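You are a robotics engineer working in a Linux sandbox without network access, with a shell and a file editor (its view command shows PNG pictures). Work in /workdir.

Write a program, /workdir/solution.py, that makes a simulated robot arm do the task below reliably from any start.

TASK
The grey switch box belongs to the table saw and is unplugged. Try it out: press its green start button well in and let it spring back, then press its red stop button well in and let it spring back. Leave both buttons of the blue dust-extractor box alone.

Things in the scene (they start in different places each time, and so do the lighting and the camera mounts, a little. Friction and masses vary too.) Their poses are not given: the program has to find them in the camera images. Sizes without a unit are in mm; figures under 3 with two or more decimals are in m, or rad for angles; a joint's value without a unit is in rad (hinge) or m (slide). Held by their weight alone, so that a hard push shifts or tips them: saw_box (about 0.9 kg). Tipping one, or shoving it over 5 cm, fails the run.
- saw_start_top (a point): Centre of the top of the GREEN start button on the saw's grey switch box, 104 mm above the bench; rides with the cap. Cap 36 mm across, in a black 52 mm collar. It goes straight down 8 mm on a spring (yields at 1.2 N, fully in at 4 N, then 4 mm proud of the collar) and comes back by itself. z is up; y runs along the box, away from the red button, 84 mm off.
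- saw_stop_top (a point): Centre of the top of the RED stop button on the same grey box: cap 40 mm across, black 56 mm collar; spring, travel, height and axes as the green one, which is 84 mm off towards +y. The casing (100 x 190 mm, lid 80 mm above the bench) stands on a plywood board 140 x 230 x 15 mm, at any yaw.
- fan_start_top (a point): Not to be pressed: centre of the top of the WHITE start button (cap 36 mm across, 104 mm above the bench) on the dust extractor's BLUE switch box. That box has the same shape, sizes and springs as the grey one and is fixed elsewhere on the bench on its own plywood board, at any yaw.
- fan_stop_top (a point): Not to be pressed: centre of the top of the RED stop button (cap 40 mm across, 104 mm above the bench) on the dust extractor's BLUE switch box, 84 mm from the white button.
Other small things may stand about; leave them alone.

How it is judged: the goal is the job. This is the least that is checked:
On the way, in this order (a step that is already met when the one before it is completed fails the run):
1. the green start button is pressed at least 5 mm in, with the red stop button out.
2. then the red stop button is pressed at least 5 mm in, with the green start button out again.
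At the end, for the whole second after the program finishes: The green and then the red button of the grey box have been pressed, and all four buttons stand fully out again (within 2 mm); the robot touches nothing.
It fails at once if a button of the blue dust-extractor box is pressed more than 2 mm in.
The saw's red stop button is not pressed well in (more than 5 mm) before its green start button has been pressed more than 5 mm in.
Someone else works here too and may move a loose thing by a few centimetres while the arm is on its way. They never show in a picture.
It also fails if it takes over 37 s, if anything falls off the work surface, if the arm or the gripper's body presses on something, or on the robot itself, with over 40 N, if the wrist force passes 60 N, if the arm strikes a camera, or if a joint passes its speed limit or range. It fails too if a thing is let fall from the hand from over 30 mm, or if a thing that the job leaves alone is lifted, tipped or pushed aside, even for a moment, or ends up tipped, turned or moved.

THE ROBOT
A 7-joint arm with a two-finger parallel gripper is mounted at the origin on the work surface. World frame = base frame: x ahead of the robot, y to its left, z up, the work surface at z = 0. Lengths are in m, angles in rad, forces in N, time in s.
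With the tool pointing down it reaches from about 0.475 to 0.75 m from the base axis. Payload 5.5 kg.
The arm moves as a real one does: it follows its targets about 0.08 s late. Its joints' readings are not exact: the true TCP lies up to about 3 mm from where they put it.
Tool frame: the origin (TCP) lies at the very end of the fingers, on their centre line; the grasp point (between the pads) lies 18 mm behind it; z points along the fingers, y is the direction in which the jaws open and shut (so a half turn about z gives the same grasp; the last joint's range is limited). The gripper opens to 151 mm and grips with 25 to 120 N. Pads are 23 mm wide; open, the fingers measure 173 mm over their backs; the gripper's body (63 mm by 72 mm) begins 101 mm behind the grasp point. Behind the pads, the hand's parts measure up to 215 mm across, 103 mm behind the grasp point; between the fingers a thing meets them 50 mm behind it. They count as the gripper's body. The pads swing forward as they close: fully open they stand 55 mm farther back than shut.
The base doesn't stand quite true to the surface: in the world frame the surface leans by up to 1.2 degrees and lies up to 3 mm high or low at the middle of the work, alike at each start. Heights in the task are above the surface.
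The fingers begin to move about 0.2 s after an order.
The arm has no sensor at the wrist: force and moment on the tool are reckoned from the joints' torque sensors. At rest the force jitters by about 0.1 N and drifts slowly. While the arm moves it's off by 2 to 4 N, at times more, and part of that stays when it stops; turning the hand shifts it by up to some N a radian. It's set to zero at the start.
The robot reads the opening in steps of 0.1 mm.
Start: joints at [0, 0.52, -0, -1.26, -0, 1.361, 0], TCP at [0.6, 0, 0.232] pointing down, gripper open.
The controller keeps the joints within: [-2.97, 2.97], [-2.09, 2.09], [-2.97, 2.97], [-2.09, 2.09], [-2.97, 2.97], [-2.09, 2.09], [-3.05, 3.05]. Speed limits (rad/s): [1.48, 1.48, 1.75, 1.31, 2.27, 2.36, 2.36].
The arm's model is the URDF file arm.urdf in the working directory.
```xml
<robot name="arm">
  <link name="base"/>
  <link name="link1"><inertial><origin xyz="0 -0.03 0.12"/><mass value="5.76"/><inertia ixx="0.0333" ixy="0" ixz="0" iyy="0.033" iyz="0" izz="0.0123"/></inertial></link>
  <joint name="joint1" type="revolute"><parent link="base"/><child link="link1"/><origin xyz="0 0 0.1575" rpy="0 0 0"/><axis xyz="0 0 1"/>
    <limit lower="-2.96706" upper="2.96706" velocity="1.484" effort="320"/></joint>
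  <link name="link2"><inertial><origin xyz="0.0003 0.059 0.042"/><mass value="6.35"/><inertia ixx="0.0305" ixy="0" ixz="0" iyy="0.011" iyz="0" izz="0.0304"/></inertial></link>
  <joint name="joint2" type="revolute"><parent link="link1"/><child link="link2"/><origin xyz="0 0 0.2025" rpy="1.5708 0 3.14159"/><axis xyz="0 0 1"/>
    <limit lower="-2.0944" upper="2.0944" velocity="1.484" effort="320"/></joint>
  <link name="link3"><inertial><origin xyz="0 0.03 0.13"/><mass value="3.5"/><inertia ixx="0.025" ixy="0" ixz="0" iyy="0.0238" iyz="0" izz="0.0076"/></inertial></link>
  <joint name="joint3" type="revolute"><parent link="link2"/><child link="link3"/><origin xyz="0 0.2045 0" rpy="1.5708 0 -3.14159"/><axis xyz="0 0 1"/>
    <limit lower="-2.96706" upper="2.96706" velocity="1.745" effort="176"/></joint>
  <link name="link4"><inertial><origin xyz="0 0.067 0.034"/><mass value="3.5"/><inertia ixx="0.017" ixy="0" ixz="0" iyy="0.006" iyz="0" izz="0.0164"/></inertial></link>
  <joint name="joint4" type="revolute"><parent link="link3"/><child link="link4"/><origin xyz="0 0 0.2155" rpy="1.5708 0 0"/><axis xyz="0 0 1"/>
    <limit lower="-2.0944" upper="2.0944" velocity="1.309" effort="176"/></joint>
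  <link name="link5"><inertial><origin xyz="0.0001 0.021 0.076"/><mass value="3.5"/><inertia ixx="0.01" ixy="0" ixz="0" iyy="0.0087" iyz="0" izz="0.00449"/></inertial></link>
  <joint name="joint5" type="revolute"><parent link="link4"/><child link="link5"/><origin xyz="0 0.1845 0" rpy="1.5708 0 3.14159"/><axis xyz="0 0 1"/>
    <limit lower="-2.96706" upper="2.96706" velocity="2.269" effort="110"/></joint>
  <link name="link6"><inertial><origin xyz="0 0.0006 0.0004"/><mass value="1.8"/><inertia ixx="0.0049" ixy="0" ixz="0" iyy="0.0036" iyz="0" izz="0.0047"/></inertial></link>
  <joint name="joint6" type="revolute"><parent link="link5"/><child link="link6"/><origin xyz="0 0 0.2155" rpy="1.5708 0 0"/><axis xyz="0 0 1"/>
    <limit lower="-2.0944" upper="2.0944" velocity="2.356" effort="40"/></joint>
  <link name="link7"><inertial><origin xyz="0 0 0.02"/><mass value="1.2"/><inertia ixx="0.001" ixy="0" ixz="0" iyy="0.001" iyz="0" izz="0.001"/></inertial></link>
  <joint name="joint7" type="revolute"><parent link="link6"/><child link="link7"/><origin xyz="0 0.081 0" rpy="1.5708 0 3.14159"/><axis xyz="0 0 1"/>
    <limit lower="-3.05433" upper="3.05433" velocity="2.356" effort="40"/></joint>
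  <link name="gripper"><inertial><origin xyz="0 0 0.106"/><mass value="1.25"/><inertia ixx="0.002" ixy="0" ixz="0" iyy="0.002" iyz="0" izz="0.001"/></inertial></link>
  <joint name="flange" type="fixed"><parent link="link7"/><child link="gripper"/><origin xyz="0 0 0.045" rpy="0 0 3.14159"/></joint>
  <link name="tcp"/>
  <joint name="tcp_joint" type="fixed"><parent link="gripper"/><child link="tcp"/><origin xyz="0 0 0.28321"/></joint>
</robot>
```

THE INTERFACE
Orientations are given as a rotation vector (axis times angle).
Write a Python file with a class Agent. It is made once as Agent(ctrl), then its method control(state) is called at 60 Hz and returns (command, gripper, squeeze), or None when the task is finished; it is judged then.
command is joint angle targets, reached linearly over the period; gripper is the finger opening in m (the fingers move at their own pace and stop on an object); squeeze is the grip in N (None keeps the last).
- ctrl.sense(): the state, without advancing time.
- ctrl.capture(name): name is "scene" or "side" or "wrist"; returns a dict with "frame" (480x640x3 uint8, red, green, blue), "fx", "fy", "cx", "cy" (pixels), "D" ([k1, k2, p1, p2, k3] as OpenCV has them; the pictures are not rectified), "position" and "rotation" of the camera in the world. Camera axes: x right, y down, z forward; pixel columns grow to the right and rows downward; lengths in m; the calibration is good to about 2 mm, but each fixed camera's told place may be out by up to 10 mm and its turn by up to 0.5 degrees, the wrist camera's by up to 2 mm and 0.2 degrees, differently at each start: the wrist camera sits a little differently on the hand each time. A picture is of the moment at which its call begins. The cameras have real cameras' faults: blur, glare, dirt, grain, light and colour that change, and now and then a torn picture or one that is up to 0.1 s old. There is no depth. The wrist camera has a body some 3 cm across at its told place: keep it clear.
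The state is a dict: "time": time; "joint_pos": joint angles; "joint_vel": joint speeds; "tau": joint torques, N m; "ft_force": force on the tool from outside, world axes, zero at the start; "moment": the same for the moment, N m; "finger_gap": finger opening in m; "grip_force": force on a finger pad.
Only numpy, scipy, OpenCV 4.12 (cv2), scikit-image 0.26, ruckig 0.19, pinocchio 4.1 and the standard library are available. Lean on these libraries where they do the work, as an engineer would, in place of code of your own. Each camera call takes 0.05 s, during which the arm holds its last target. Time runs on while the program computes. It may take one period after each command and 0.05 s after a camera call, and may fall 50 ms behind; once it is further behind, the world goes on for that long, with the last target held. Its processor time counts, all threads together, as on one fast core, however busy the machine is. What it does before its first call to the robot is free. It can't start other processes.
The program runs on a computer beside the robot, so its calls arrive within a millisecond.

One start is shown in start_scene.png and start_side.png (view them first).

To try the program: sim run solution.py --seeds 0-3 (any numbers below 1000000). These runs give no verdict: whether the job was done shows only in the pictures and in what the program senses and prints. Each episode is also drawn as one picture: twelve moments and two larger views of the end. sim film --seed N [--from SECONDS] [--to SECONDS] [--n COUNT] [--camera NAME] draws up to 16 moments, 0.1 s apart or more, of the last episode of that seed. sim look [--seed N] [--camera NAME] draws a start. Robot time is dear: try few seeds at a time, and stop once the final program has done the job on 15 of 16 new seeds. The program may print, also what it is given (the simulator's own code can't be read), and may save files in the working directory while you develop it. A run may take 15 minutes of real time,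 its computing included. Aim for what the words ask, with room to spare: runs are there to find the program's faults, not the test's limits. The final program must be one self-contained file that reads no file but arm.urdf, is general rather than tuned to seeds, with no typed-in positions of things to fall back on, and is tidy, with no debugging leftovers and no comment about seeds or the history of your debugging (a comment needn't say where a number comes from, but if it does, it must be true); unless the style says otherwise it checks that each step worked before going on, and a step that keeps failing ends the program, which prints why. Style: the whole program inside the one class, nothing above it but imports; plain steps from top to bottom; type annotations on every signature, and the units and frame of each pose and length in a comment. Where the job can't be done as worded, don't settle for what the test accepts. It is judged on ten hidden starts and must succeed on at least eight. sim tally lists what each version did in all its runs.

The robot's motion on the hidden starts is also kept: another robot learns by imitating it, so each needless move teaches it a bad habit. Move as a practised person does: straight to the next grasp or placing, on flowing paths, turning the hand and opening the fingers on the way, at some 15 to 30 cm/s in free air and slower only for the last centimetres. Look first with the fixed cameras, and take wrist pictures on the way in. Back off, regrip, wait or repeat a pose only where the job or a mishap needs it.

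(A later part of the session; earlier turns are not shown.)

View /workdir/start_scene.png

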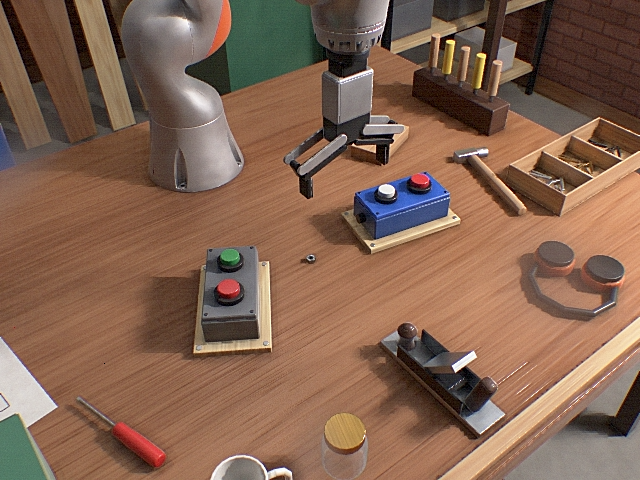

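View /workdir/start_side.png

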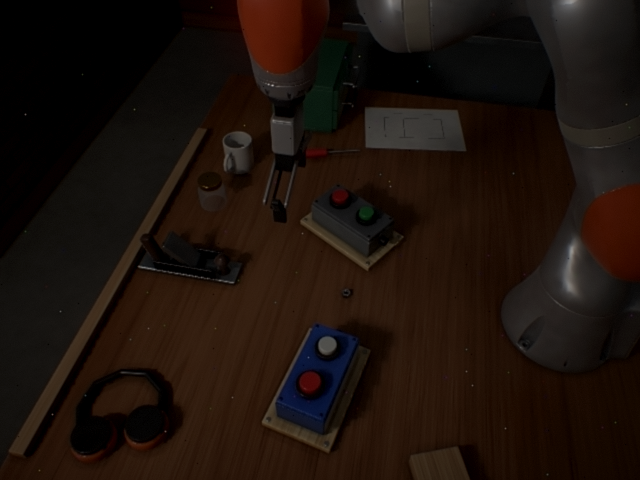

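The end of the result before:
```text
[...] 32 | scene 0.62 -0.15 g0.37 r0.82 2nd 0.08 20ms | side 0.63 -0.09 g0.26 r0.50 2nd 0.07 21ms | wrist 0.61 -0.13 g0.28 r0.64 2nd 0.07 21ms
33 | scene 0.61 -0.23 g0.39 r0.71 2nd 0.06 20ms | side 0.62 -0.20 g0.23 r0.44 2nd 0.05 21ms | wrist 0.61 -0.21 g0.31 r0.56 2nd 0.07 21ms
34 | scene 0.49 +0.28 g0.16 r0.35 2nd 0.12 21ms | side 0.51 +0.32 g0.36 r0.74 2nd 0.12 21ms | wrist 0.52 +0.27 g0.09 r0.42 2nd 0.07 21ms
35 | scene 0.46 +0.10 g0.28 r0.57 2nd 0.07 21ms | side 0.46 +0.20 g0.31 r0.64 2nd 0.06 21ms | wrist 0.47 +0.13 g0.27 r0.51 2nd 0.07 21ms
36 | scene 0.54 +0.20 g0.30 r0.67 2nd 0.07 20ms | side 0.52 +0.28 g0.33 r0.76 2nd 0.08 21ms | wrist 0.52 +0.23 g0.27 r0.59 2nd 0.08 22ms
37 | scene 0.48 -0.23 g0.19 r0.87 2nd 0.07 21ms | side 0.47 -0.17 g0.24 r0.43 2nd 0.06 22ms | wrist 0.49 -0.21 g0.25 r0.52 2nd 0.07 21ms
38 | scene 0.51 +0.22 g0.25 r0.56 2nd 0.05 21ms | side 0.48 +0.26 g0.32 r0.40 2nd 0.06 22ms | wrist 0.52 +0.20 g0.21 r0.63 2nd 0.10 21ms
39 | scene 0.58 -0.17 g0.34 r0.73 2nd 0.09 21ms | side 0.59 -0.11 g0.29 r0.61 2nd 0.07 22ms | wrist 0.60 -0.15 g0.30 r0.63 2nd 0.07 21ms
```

```bash
cd /workdir; cat > solution.py <<'E'
from collections import deque
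from collections.abc import Generator, Iterator
from typing import Any

import cv2
import numpy as np
import pinocchio as pin
import ruckig
from scipy.spatial.transform import Rotation


class Agent:
    """Presses the green, then the red button of the grey box with the tips of the shut fingers.

    Units are m, rad, s and N. Points and velocities are in the world frame unless noted.
    The steps are generators that yield one set of joint targets (rad) per control period.
    """

    PERIOD = 1 / 60  # s
    TRIES = 3

    CAP_RADIUS = {"green": 0.018, "red": 0.020}  # m
    CAP_SPACING = 0.084  # m, centre to centre
    CAP_HEIGHT = 0.104  # m, top of a cap above the bench
    CAP_TRAVEL = 0.008  # m
    HEIGHT_DOUBT = 0.012  # m, along world z: leaning bench and inexact joint readings

    GATE = 0.030  # m above a cap: from here the fingers go straight down
    AIM_TOLERANCE = 0.007  # m, in world xy: largest correction made below the gate
    GATE_SPEED = 0.06  # m/s, downward
    PRESS_SPEED = 0.015  # m/s, downward
    LIFT_SPEED = 0.12  # m/s, upward
    STOP_FORCE = 8.0  # N, twice the spring's force at full travel
    BUMP_FORCE = 20.0  # N, never reached in free air
    SQUEEZE = 40.0  # N

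    MIN_SCORE = 0.05  # least colour contrast that counts as a cap
    # Half sizes in x and y, and front end in z, of the shut pads and of their links (m, tool frame).
    FINGER_BLOCKS = ((0.014, 0.014, 0.0), (0.022, 0.034, -0.050))

    def __init__(self, ctrl: Any) -> None:
        cv2.setNumThreads(1)
        self.ctrl = ctrl
        self.model = pin.buildModelFromUrdf("arm.urdf")
        self.data = self.model.createData()
        self.tcp_frame = self.model.getFrameId("tcp")

        self.state = ctrl.sense()
        self.joints = np.array(self.state["joint_pos"])  # rad, last targets
        start = self.tool_pose(self.joints)
        self.pointing_down = start.rotation.copy()  # tool axes in the world, kept throughout

        self.planner = ruckig.Ruckig(3, self.PERIOD)
        self.path = ruckig.InputParameter(3)  # commanded TCP (m, world)
        self.path_out = ruckig.OutputParameter(3)
        self.path.current_position = start.translation.tolist()
        self.path.max_velocity = [0.22, 0.22, 0.18]  # m/s
        self.path.max_acceleration = [0.8] * 3  # m/s^2
        self.path.max_jerk = [6.0] * 3  # m/s^3

        self.caps: dict[str, np.ndarray] = {}  # centres of the grey box's caps (m, world xy)
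        self.top_z = self.CAP_HEIGHT  # m, world z of the caps' tops
        self.top_doubt = self.HEIGHT_DOUBT  # m, how far top_z may be out
        self.steps = self.job()

    def control(self, state: dict[str, Any]) -> tuple[np.ndarray, float, float] | None:
        """Joint targets (rad), finger opening (m) and grip (N); None once done or given up."""
        self.state = state
        try:
            return next(self.steps), 0.0, self.SQUEEZE
        except StopIteration:
            return None

    # ---- The job ----

    def job(self) -> Iterator[np.ndarray]:
        yield self.joints  # the fingers start to shut while the cameras look
        try:
            yield from self.find_box()
            yield from self.work_button("green")
            yield from self.work_button("red")
        except RuntimeError as reason:
            print(f"Giving up: {reason}.")
        yield from self.withdraw()

    def find_box(self) -> Iterator[np.ndarray]:
        """Place both caps roughly, from the fixed camera that sees them best."""
        for _ in range(self.TRIES):
            views = [self.find_pair(self.ctrl.capture(name)) for name in ("scene", "side")]
            score, self.caps = max(views, key=lambda view: view[0])
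            if score > self.MIN_SCORE:
                return
            yield self.joints
        raise RuntimeError("no green button with a red one beside it is in view")

    def work_button(self, colour: str) -> Iterator[np.ndarray]:
        """Press a button to its end stop and let it go; once more only if the press missed."""
        for _ in range(self.TRIES):
            yield from self.approach(colour)
            pressed = yield from self.press(colour)
            yield from self.release()
            if pressed:
                return
        raise RuntimeError(f"the {colour} button was not pressed home in {self.TRIES} tries")

    def approach(self, colour: str) -> Iterator[np.ndarray]:
        """Swing down into the gate above a cap, correcting the aim from wrist pictures."""
        if np.linalg.norm(self.caps[colour] - self.path.current_position[:2]) > 1.2 * self.CAP_SPACING:
            yield from self.move(self.caps[colour], self.top_z + self.GATE, -self.GATE_SPEED, short=0.07)
            self.look(colour)
        for _ in range(2 * self.TRIES):
            yield from self.move(self.caps[colour], self.top_z + self.GATE, -self.GATE_SPEED)
            seen = self.look(colour)
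            miss = np.linalg.norm(self.caps[colour] - self.path.current_position[:2])  # m
            if seen and miss < self.AIM_TOLERANCE:
                return
        raise RuntimeError(f"the wrist camera cannot settle on the {colour} button")

    def press(self, colour: str) -> Generator[np.ndarray, None, bool]:
        """Go down to a hard stop. True if it came at a cap's height with the fingertips on the cap."""
        aim = self.caps[colour]  # m, world xy
        yield from self.move(aim, self.top_z + self.top_doubt, -self.PRESS_SPEED)
        free_force = self.state["ft_force"][2]
        for joints in self.move(aim, self.top_z - self.CAP_TRAVEL - self.HEIGHT_DOUBT - 0.004):
            yield joints
            if self.state["ft_force"][2] - free_force > self.STOP_FORCE:
                break
        else:
            return False
        self.path.current_velocity = [0.0] * 3
        seen = self.look(colour)
        tip = self.tool_pose(self.state["joint_pos"]).translation
        miss = np.linalg.norm(self.caps[colour] - tip[:2])
        print(colour, seen, miss, tip)
        self.top_z, self.top_doubt = tip[2] + self.CAP_TRAVEL, 0.004
        return True

    def release(self) -> Iterator[np.ndarray]:
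        """Rise straight off the cap, keeping speed for the next move."""
        yield from self.move(self.path.current_position[:2], self.top_z + 0.008, self.LIFT_SPEED)

    def withdraw(self) -> Iterator[np.ndarray]:
        """Come to rest clear above the buttons."""
        *xy, z = self.path.current_position
        yield from self.move(xy, max(z, self.top_z + 0.05))

    # ---- Motion ----

    def move(self, xy: Any, z: float, end_vz: float = 0.0, short: float = 0.0) -> Iterator[np.ndarray]:
        self.path.target_position = [*xy, z]
        self.path.target_velocity = [0.0, 0.0, end_vz]
        result = ruckig.Result.Working
        while result == ruckig.Result.Working:
            if np.linalg.norm(np.subtract(xy, self.path.current_position[:2])) < short:
                return
            result = self.planner.update(self.path, self.path_out)
            self.path_out.pass_to_input(self.path)
            self.joints = self.solve_joints(np.array(self.path.current_position))
            yield self.joints

    def tool_pose(self, joints: np.ndarray) -> pin.SE3:
        """The tool frame in the world (m) for joint angles (rad)."""
        pin.framesForwardKinematics(self.model, self.data, np.asarray(joints))
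        return self.data.oMf[self.tcp_frame].copy()

    def solve_joints(self, point: np.ndarray) -> np.ndarray:
        """Joint angles (rad) nearest the last ones that put the TCP at point (m, world), pointing down."""
        joints = self.joints
        for _ in range(3):
            pose = self.tool_pose(joints)
            error = np.r_[point - pose.translation, pin.log3(self.pointing_down @ pose.rotation.T)]
            jac = pin.computeFrameJacobian(self.model, self.data, joints, self.tcp_frame, pin.LOCAL_WORLD_ALIGNED)
            joints = joints + jac.T @ np.linalg.solve(jac @ jac.T + 1e-4 * np.eye(6), error)
        return joints

    # ---- Vision ----

    def find_pair(self, shot: dict[str, Any]) -> tuple[float, dict[str, np.ndarray]]:
        """Score and centres (m, world xy) of the best green cap with a red one at the right distance."""
        cell = 0.004  # m
        view, grid = self.plan_view(shot, shot["frame"], np.array([0.55, 0.0]), 0.55, cell)
        valid = view.any(axis=2)
        green, red = (self.cap_scores(view, valid, colour, cell) for colour in ("green", "red"))
        ring = abs(self.radii(self.CAP_SPACING + 2 * cell, cell) - self.CAP_SPACING) < 1.5 * cell
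        pair = np.minimum(green, cv2.dilate(red, ring.astype(np.uint8)))
        green_xy = grid.reshape(-1, 2)[pair.argmax()]
        beside = abs(np.linalg.norm(grid - green_xy, axis=2) - self.CAP_SPACING) < 1.5 * cell
        return float(pair.max()), {"green": green_xy, "red": grid[beside][red[beside].argmax()]}

    def look(self, colour: str) -> bool:
        """Update the caps from a wrist picture. True if the cap of this colour was seen."""
        cell = 0.0015  # m
        tool = self.tool_pose(self.ctrl.sense()["joint_pos"])
        shot = self.ctrl.capture("wrist")
        picture = np.dstack([shot["frame"], self.clear_of_fingers(shot, tool)])
        view, grid = self.plan_view(shot, picture, (self.caps["green"] + self.caps["red"]) / 2, 0.15, cell)
        found = {}
        for name, expected in self.caps.items():
            scores = self.cap_scores(view, view[..., 3] == 255, name, cell)
            scores[np.linalg.norm(grid - expected, axis=2) > 0.075] = 0
            if scores.max() > self.MIN_SCORE:
                found[name] = grid.reshape(-1, 2)[scores.argmax()]
        if colour not in found:
            return False
        shift = found[colour] - self.caps[colour]
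        self.caps = {name: xy + shift for name, xy in self.caps.items()}
        if len(found) == 2 and abs(np.linalg.norm(found["green"] - found["red"]) - self.CAP_SPACING) < 0.008:
            self.caps = found
        return True

    def clear_of_fingers(self, shot: dict[str, Any], tool: pin.SE3) -> np.ndarray:
        mask = np.full(shot["frame"].shape[:2], 255, np.uint8)
        for half_x, half_y, front in self.FINGER_BLOCKS:
            corners = np.array([tool.act(np.array([x, y, z])) for x in (-half_x, half_x)
                                for y in (-half_y, half_y) for z in (front, -0.18)])
            pixels = (corners - shot["position"]) @ self.projection(shot).T
            cv2.fillConvexPoly(mask, cv2.convexHull(np.int32(pixels[:, :2] / pixels[:, 2:])), 0)
        return mask

    def projection(self, shot: dict[str, Any]) -> np.ndarray:
        lens = np.array([[shot["fx"], 0, shot["cx"]], [0, shot["fy"], shot["cy"]], [0, 0, 1]])
        return lens @ Rotation.from_rotvec(shot["rotation"]).as_matrix().T

    def plan_view(self, shot: dict[str, Any], picture: np.ndarray, centre: np.ndarray, half: float,
                  cell: float) -> tuple[np.ndarray, np.ndarray]:
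        steps = np.arange(-half, half, cell)
        grid = centre + np.dstack(np.meshgrid(steps, steps))
        corner = np.r_[grid[0, 0], self.top_z - 0.005] - shot["position"]
        warp = self.projection(shot) @ np.column_stack([[cell, 0, 0], [0, cell, 0], corner])
        return cv2.warpPerspective(picture, warp, grid.shape[:2], flags=cv2.INTER_LINEAR | cv2.WARP_INVERSE_MAP), grid

    def cap_scores(self, view: np.ndarray, valid: np.ndarray, colour: str, cell: float) -> np.ndarray:
        radius = self.CAP_RADIUS[colour]
        radii = self.radii(radius + 0.014, cell)
        red, green, blue = cv2.split(np.log(view[..., :3].astype(np.float32) + 15))
        tints = [green - red, green - blue] if colour == "green" else [(red - green) / 2, (red - blue) / 2]
        layers = cv2.merge([tints[0] * valid, tints[1] * valid, valid.astype(np.float32)])
        means, shares = [], []
        for zone in (radii <= radius, (radii > radius) & (radii <= radius + 0.014)):
            sums = cv2.filter2D(layers, -1, np.float32(zone / zone.sum()))
            shares.append(sums[..., 2])
            means.append(sums[..., :2] / np.maximum(sums[..., 2:], 0.01))
        contrast = means[0] - means[1]
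        return np.minimum(contrast[..., 0], contrast[..., 1]) * (np.minimum(*shares) > 0.15)

    def radii(self, reach: float, cell: float) -> np.ndarray:
        count = round(reach / cell)
        return cell * np.hypot(*np.mgrid[-count:count + 1, -count:count + 1])
E
cat > dev/tail.py <<'E'


import pickle as _pk, os as _os, time as _t
_Base = Agent
class _C:
    def __init__(s,c): s.c=c; s.shots=[]
    def sense(s): return s.c.sense()
    def capture(s,n):
        st=s.c.sense(); p=s.c.capture(n); s.shots.append(dict(name=n,shot=p,st=st)); return p
class Agent(_Base):
    def __init__(s,c):
        s.log=[]; super().__init__(_C(c))
    def look(s,colour,*a,**k):
        b={k_:v.copy() for k_,v in s.caps.items()}; n=len(s.ctrl.shots); t=_t.process_time(); r=super().look(colour,*a,**k)
        s.ctrl.shots[n].update(before=b,after={k_:v.copy() for k_,v in s.caps.items()},colour=colour,ok=r,top=s.top_z,cpu=_t.process_time()-t)
        return r
    def control(s,st):
        r=super().control(st)
        s.log.append((st,list(s.path.current_position)))
        if r is None:
            for n in ('scene','side','wrist'): s.ctrl.capture(n)
            k=len(_os.listdir('dev/logs'))
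            _pk.dump(dict(log=s.log,shots=s.ctrl.shots),open(f'dev/logs/{k}_{_os.getpid()}.pkl','wb')); print('log',k,_os.getpid())
        return r
E
cat > dev/show.py <<'E'
import sys,pickle,glob,cv2,numpy as np
sys.path.insert(0,'.')
from solution import Agent
rows=[];plots=[]
for f in sys.argv[1:]:
    D=pickle.load(open(f,'rb'))
    class C:
        def sense(s): return D['log'][0][0]
    a=Agent(C()); print(f); tiles=[]
    for s in D['shots']:
        if 'after' not in s: continue
        T=a.tool_pose(s['st']['joint_pos']);p=s['shot']
        print(f" t={s['st']['time']:.2f} {s['colour']:5} {s['ok']} tcp",(T.translation*1e3).round(1),*[f"{k} {(s['after'][k]*1e3).round(1)} d={np.linalg.norm(s['after'][k]-s['before'][k])*1e3:.1f}" for k in ('green','red')],f"{s['cpu']*1e3:.0f}ms")
        im=p['frame'][:,:,::-1].copy(); m=a.clear_of_fingers(p,T)
        im=cv2.resize(im,None,fx=2,fy=2,interpolation=cv2.INTER_CUBIC);m=cv2.resize(m,None,fx=2,fy=2)
        cv2.drawContours(im,cv2.findContours(np.uint8(m<128),0,1)[0],-1,(0,255,255),1)
        for k,v in s['after'].items():
            u=a.projection(p)@(np.r_[v,s['top']-.005]-p['position']);cv2.drawMarker(im,tuple(np.int32(2*u[:2]/u[2]+1).tolist()),(255,255,0),0,8)
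        tiles.append(im[290:650,420:800])
    rows.append(tiles)
    t=np.array([l[0]['time'] for l in D['log']]);P=np.array([a.tool_pose(l[0]['joint_pos']).translation for l in D['log']]);F=np.array([l[0]['ft_force'] for l in D['log']])
    v=np.r_[0,np.linalg.norm(np.diff(P,axis=0),axis=1)/np.diff(t)]
    im=np.full((400,1600,3),255,np.uint8)
    for y in range(-5,30,5): cv2.line(im,(0,330-y*10),(1600,330-y*10),(220,220,220));cv2.putText(im,str(y),(0,330-y*10),0,.4,(0,0,0))
    for x in range(8): cv2.line(im,(x*220,0),(x*220,400),(220,220,220))
    for y,c in ((F[:,2],(0,0,255)),(np.hypot(F[:,0],F[:,1]),(200,150,255)),(v*100,(255,0,0)),((P[:,2]-.09)*200,(0,140,0))):
        cv2.polylines(im,[np.int32(np.c_[t*220,330-y*10])],False,c,1,cv2.LINE_AA)
    plots.append(im)
n=max(map(len,rows))
cv2.imwrite('m.png',np.vstack([np.hstack(r+[0*r[0]]*(n-len(r))) for r in rows]));cv2.imwrite('p.png',np.vstack(plots))
E
mkdir -p dev/logs; cat solution.py dev/tail.py > dev/logged.py; sim run dev/logged.py --seeds 5-6; python3 dev/show.py dev/logs/*
```

View /workdir/m.png

View /workdir/p.png

```text
seed 5: stopped at 2.92 s: the force at the wrist passed 60 N (2.92 s)
  peaks (forces smoothed over 0.04 s; joint_speed as a share of its limit): {'wrist_N': 60.59, 'joint_speed': 0.41}
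seed 6: stopped at 2.48 s: the force at the wrist passed 60 N (2.48 s)
  peaks (forces smoothed over 0.04 s; joint_speed as a share of its limit): {'wrist_N': 64.68, 'joint_speed': 0.22}
seed 5 drawn, picture: /workdir/pics/film_3_5.png
seed 6 drawn, picture: /workdir/pics/film_3_6.png
2 run
Traceback (most recent call last):
  File "/workdir/dev/show.py", line 6, in <module>
    D=pickle.load(open(f,'rb'))
                  ~~~~^^^^^^^^
FileNotFoundError: [Errno 2] No such file or directory: 'dev/logs/*'
```

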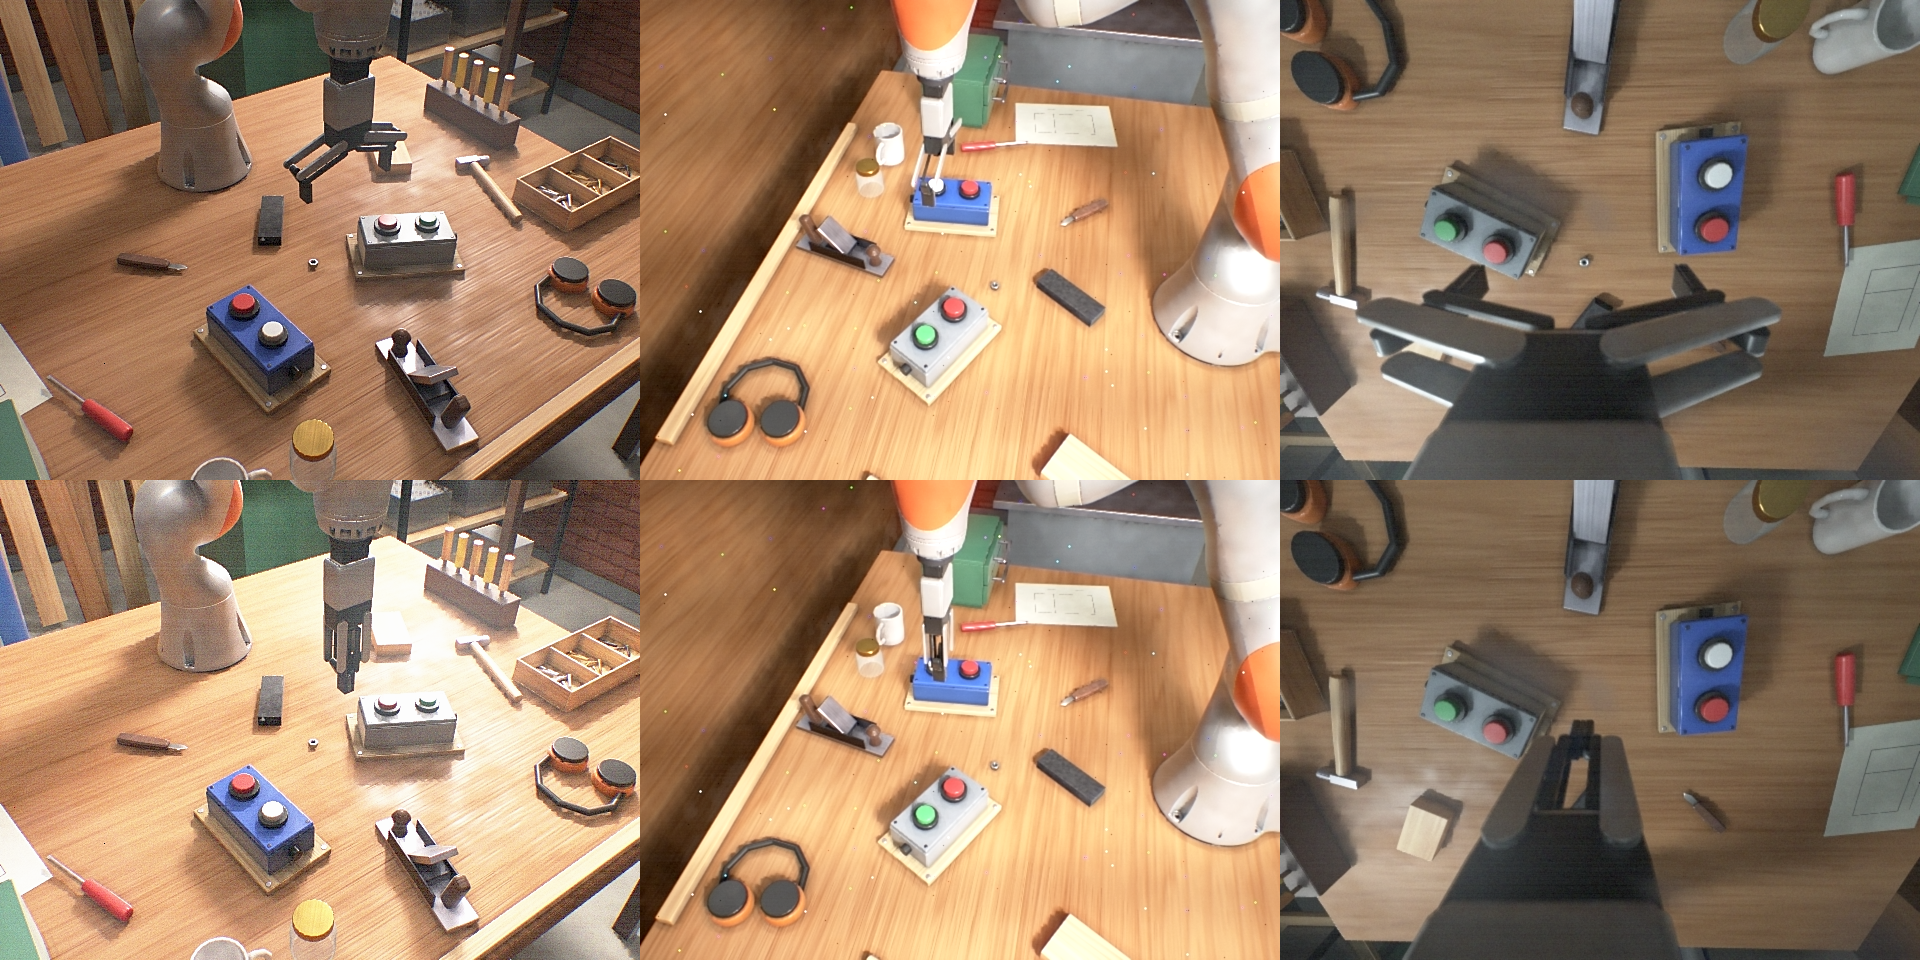

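```text
The path /workdir/p.png does not exist. Please provide a valid path.
```

```bash
cd /workdir; python3 - <<'E'
s=open('solution.py').read()
old=s[s.index("        for joints in self.move(aim, self.top_z - self.CAP_TRAVEL"):s.index("        self.path.current_velocity = [0.0] * 3")]
s=s.replace(old,'''        z = self.path.current_position[2]
        while self.state["ft_force"][2] - free_force < self.STOP_FORCE:
            z -= self.PRESS_SPEED * self.PERIOD
            if z < self.top_z - self.CAP_TRAVEL - self.HEIGHT_DOUBT:
                return False
            self.path.current_position = [*aim, z]
            self.joints = self.solve_joints(np.array(self.path.current_position))
            yield self.joints
            print(round(z*1e3,2), round(self.tool_pose(self.state["joint_pos"]).translation[2]*1e3,2), self.state["ft_force"].round(1))
''').replace("PRESS_SPEED = 0.015","PRESS_SPEED = 0.015")
open('solution.py','w').write(s)
E
cat solution.py dev/tail.py > dev/logged.py; sim run dev/logged.py --seeds 5; python3 dev/show.py dev/logs/*
```

```text
seed 5: ran (8.98 s)
  peaks (forces smoothed over 0.04 s; joint_speed as a share of its limit): {'wrist_N': 29.0, 'joint_speed': 0.53}
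  printed:
    115.51 116.83 [ 1.1 -0.1  0.3]
    115.26 116.46 [0.9 0.  1.3]
    115.01 116.14 [ 0.4 -0.4  1.4]
    114.76 115.86 [ 0.3 -0.6  1.3]
    114.51 115.58 [-0.2 -0.6  1. ]
    114.26 115.32 [-0.1 -0.8  0.6]
    114.01 115.08 [ 0.1 -0.8  0.8]
    113.76 114.83 [ 0.2 -1.   0.9]
    113.51 114.57 [ 0.5 -1.5  0.5]
    113.26 114.32 [ 0.4 -1.   0.4]
    113.01 114.08 [ 0.8 -1.4  0.3]
    112.76 113.83 [ 1.3 -1.4  0.3]
    112.51 113.58 [ 0.8 -1.6  0.5]
    112.26 113.33 [ 0.5 -1.1  0.5]
    112.01 113.08 [ 0.2 -1.3  0.4]
    111.76 112.84 [ 0.3 -1.1  0.3]
    111.51 112.58 [ 0.1 -1.   0.2]
    111.26 112.33 [ 0.4 -1.3  0.1]
    111.01 112.09 [ 0.4 -0.9  0.6]
    110.76 111.84 [ 0.2 -1.   0.7]
    110.51 111.58 [ 0.3 -0.8  0.5]
    110.26 111.33 [ 0.2 -0.4  0.7]
    110.01 111.08 [ 0.3 -0.2  0.5]
    109.76 110.84 [ 0.1 -0.4  0.3]
    109.51 110.59 [ 0.2 -0.4  0.3]
    109.26 110.34 [ 0.6 -0.5  0.4]
    109.01 110.09 [ 0.6 -0.3  0.5]
    108.76 109.83 [ 1.  -0.3  0.6]
    108.51 109.59 [ 1.  -0.1  0.4]
    108.26 109.34 [ 1.5 -0.3  0.3]
    108.01 109.09 [ 1.5 -0.4  0.4]
    107.76 108.84 [ 1.4 -0.5  0.3]
    107.51 108.59 [ 1.2 -0.7  0.5]
    107.26 108.34 [ 0.9 -0.7  0.5]
    107.01 108.09 [ 0.6 -0.8  0.1]
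    106.76 107.83 [ 0.8 -0.6 -0.2]
    106.51 107.59 [ 0.5 -0.1 -0.4]
    106.26 107.34 [ 0.3  0.  -0.1]
    106.01 107.08 [ 0.1 -0.3 -0. ]
    105.76 106.84 [ 0.3 -0.4  0.7]
    105.51 106.59 [ 0.5 -0.8  0.4]
    105.26 106.34 [ 0.1 -0.7  0.5]
    105.01 106.09 [ 0.2 -1.2  0.5]
    104.76 105.83 [ 0.5 -1.   0.3]
    104.51 105.59 [ 1.2 -0.8  0.4]
    104.26 105.34 [ 0.9 -1.2  0.4]
    104.01 105.08 [ 0.3 -1.   0.6]
    103.76 104.84 [-0.2 -0.7  0.4]
    103.51 104.58 [-0.2 -1.1  0.4]
    103.26 104.34 [ 0.1 -0.8  1. ]
    103.01 104.08 [-0.1 -0.9  0.6]
    102.76 103.83 [-0.3 -0.9  0.5]
    102.51 103.59 [-0.1 -0.8  0.7]
    102.26 103.35 [ 0.  -0.6  0.4]
    102.01 103.08 [ 0.1 -0.7  0.2]
    101.76 102.84 [ 0.4 -1.  -0.2]
    101.51 102.58 [ 0.1 -0.3 -0.4]
    101.26 102.34 [ 0.1 -0.8 -0.3]
    101.01 102.09 [ 0.2 -0.9 -0.4]
    100.76 101.83 [ 0.4 -1.1 -0.8]
    100.51 101.58 [ 0.7 -0.9 -0.7]
    100.26 101.34 [ 0.8 -0.8 -1.1]
    100.01 101.09 [ 0.6 -0.7 -0.8]
    99.76 100.83 [ 0.2 -0.6 -0.6]
    99.51 100.59 [ 0.4 -1.  -0.5]
    99.26 100.33 [ 0.5 -0.5 -0.2]
    99.01 100.08 [ 0.5 -1.1  0.1]
    98.76 99.84 [ 0.4 -0.6  0.1]
    98.51 99.59 [ 0.3 -1.1  0.1]
    98.26 99.33 [ 0.  -0.8  0. ]
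    98.01 99.09 [ 0.3 -0.7 -0.1]
    97.76 98.83 [ 0.8 -1.   0.1]
    97.51 98.59 [ 0.7 -0.9  0.4]
    97.26 98.34 [ 0.6 -0.9  0.5]
    97.01 98.09 [ 0.6 -0.8  0.5]
    96.76 97.83 [ 0.3 -0.9 -0.2]
    96.51 97.59 [-0.1 -1.4  1.2]
    96.26 97.35 [-0.2 -1.7  1.4]
    96.01 97.11 [-0.2 -1.9  1.6]
    95.76 96.86 [ 0.2 -2.   1.7]
    95.51 96.61 [ 0.2 -1.8  1.7]
    95.26 96.37 [ 0.2 -2.   1.8]
    95.01 96.12 [-0.5 -2.   2.4]
    94.76 95.87 [-0.2 -1.8  2.7]
    94.51 95.63 [-0.4 -1.4  3. ]
    94.26 95.38 [-0.3 -1.2  2.7]
    94.01 95.14 [ 0.1 -1.7  2.3]
    93.76 94.88 [-0.1 -1.8  2.6]
    93.51 94.63 [-0.7 -1.6  2.7]
    93.26 94.38 [-0.7 -1.4  3.6]
    93.01 94.13 [-0.1 -1.6  3.5]
    92.76 93.89 [-0.1 -2.   3.3]
    92.51 93.64 [ 0.1 -1.6  3.6]
    92.26 93.39 [ 0.3 -1.9  3.8]
    92.01 93.14 [ 0.6 -1.8  4. ]
    91.76 92.9 [-0.  -1.6  3.6]
    91.51 92.65 [ 0.4 -1.6  3.7]
    91.26 92.4 [ 0.3 -1.6  4.2]
    91.01 92.16 [ 0.2 -1.9  4.1]
    90.76 91.9 [ 0.2 -1.9  3.7]
    90.51 91.66 [ 0.4 -2.   3.5]
    90.26 91.41 [ 0.  -1.9  3.9]
    90.01 91.16 [ 0.  -1.9  3.9]
    89.76 90.92 [-0.3 -2.2  3.8]
    89.51 90.67 [ 0.2 -2.3  3.8]
    89.26 90.42 [-0.1 -2.1  4. ]
    89.01 90.17 [-0.  -2.1  4.2]
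    88.76 89.92 [ 0.2 -1.9  4.3]
    88.51 89.67 [-0.3 -2.3  5.1]
    88.26 89.44 [-1.  -3.5 13.1]
    green False 9.268574159977978e-05 [0.47453997 0.20641638 0.08944206]
    101.12 102.53 [-0.1 -1.2  0.1]
    100.87 102.12 [ 0.6 -1.2  0.7]
    100.62 101.78 [ 0.4 -0.3  0.5]
    100.37 101.48 [ 0.4 -0.1  0.9]
    100.12 101.2 [ 0.7 -0.2  0.6]
    99.87 100.93 [ 0.5 -0.2  0.6]
    99.62 100.68 [ 0.6 -0.   0.6]
    99.37 100.43 [0.8 0.1 0.8]
    99.12 100.18 [1.  0.2 0.8]
    98.87 99.94 [0.9 0.1 0.9]
    98.62 99.68 [1.1 0.4 1. ]
    98.37 99.43 [0.6 0.7 0.7]
    98.12 99.2 [0.9 0.3 0.5]
    97.87 98.95 [1.8 0.1 0.4]
    97.62 98.7 [ 1.9 -0.6  0.6]
    97.37 98.45 [ 1.4 -0.3  0.2]
    97.12 98.2 [ 0.8 -0.5  0.4]
    96.87 97.94 [ 1.1 -0.6  0.1]
    96.62 97.7 [ 0.8 -0.4  0.4]
    96.37 97.45 [ 0.7 -0.6  0.6]
    96.12 97.2 [ 0.7 -0.6  0.4]
    95.87 96.95 [ 0.3 -1.   1.4]
    95.62 96.71 [ 0.3 -0.8  1.7]
    95.37 96.47 [ 0.3 -1.   1.7]
    95.12 96.23 [ 0.6 -1.   1.7]
    94.87 95.98 [ 0.5 -0.6  1.4]
    94.62 95.74 [ 0.4 -0.5  1. ]
    94.37 95.49 [ 0.3 -1.   1.5]
    94.12 95.24 [ 0.3 -1.1  1.7]
    93.87 95.0 [ 0.2 -0.8  2. ]
    93.62 94.75 [ 0.1 -0.9  2.3]
    93.37 94.51 [ 0.5 -1.   2.4]
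    93.12 94.26 [ 0.6 -0.9  2.5]
    92.87 94.01 [ 0.5 -0.9  2.7]
    92.62 93.77 [ 0.1 -0.4  2.5]
    92.37 93.51 [ 0.  -0.1  2.9]
    92.12 93.27 [-0.2  0.2  2.8]
    91.87 93.02 [0.3 0.  3. ]
    91.62 92.78 [ 0.3 -0.3  2.9]
    91.37 92.52 [ 1.1 -0.6  3.2]
    91.12 92.28 [ 1.4 -0.3  3.4]
    90.87 92.03 [ 1.1 -0.4  3.7]
    90.62 91.78 [ 1.  -0.5  3.5]
    90.37 91.54 [ 0.5 -1.   3.7]
    90.12 91.28 [ 0.4 -0.9  3.8]
    89.87 91.05 [ 0.3 -1.7  3.7]
    89.62 90.79 [ 0.6 -1.4  3.3]
    89.37 90.55 [ 0.4 -1.6  3.1]
    89.12 90.3 [ 0.5 -2.   3.3]
    88.87 90.05 [ 0.9 -2.4  3.9]
    88.62 89.8 [ 1.2 -2.4  4.2]
    88.37 89.56 [ 1.  -2.4  4.3]
    88.12 89.31 [ 1.  -2.3  4.7]
    87.87 89.07 [ 0.9 -2.5  4.4]
    87.62 88.82 [ 0.3 -3.6  9.6]
    red True 0.005447136794766891 [0.53978858 0.25366495 0.08881758]
    log 0 11028
seed 5 drawn, picture: /workdir/pics/film_4_5.png
1 run
dev/logs/0_11028.pkl
 t=0.93 green True tcp [526.9 119.  177.9] green [479. 190.] d=1.0 red [540.5 250. ] d=12.5 25ms
 t=1.45 green True tcp [479.4 189.6 138.1] green [473.8 205. ] d=15.9 red [538.3 253. ] d=3.8 22ms
 t=2.08 green True tcp [474.2 204.7 137.2] green [474.5 206.5] d=1.7 red [539. 253.] d=0.8 21ms
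 t=4.30 green False tcp [474.5 206.4  89.4] green [474.5 206.5] d=0.0 red [539. 253.] d=0.0 25ms
 t=5.37 red   True tcp [538.4 252.4 131. ] green [472.3 205.8] d=2.4 red [539.8 253.8] d=1.1 26ms
 t=6.73 red   True tcp [539.8 253.7  88.8] green [471.5 205.8] d=0.7 red [545.  255.3] d=5.5 25ms
```

View /workdir/m.png

View /workdir/p.png

View /workdir/pics/film_4_5.png

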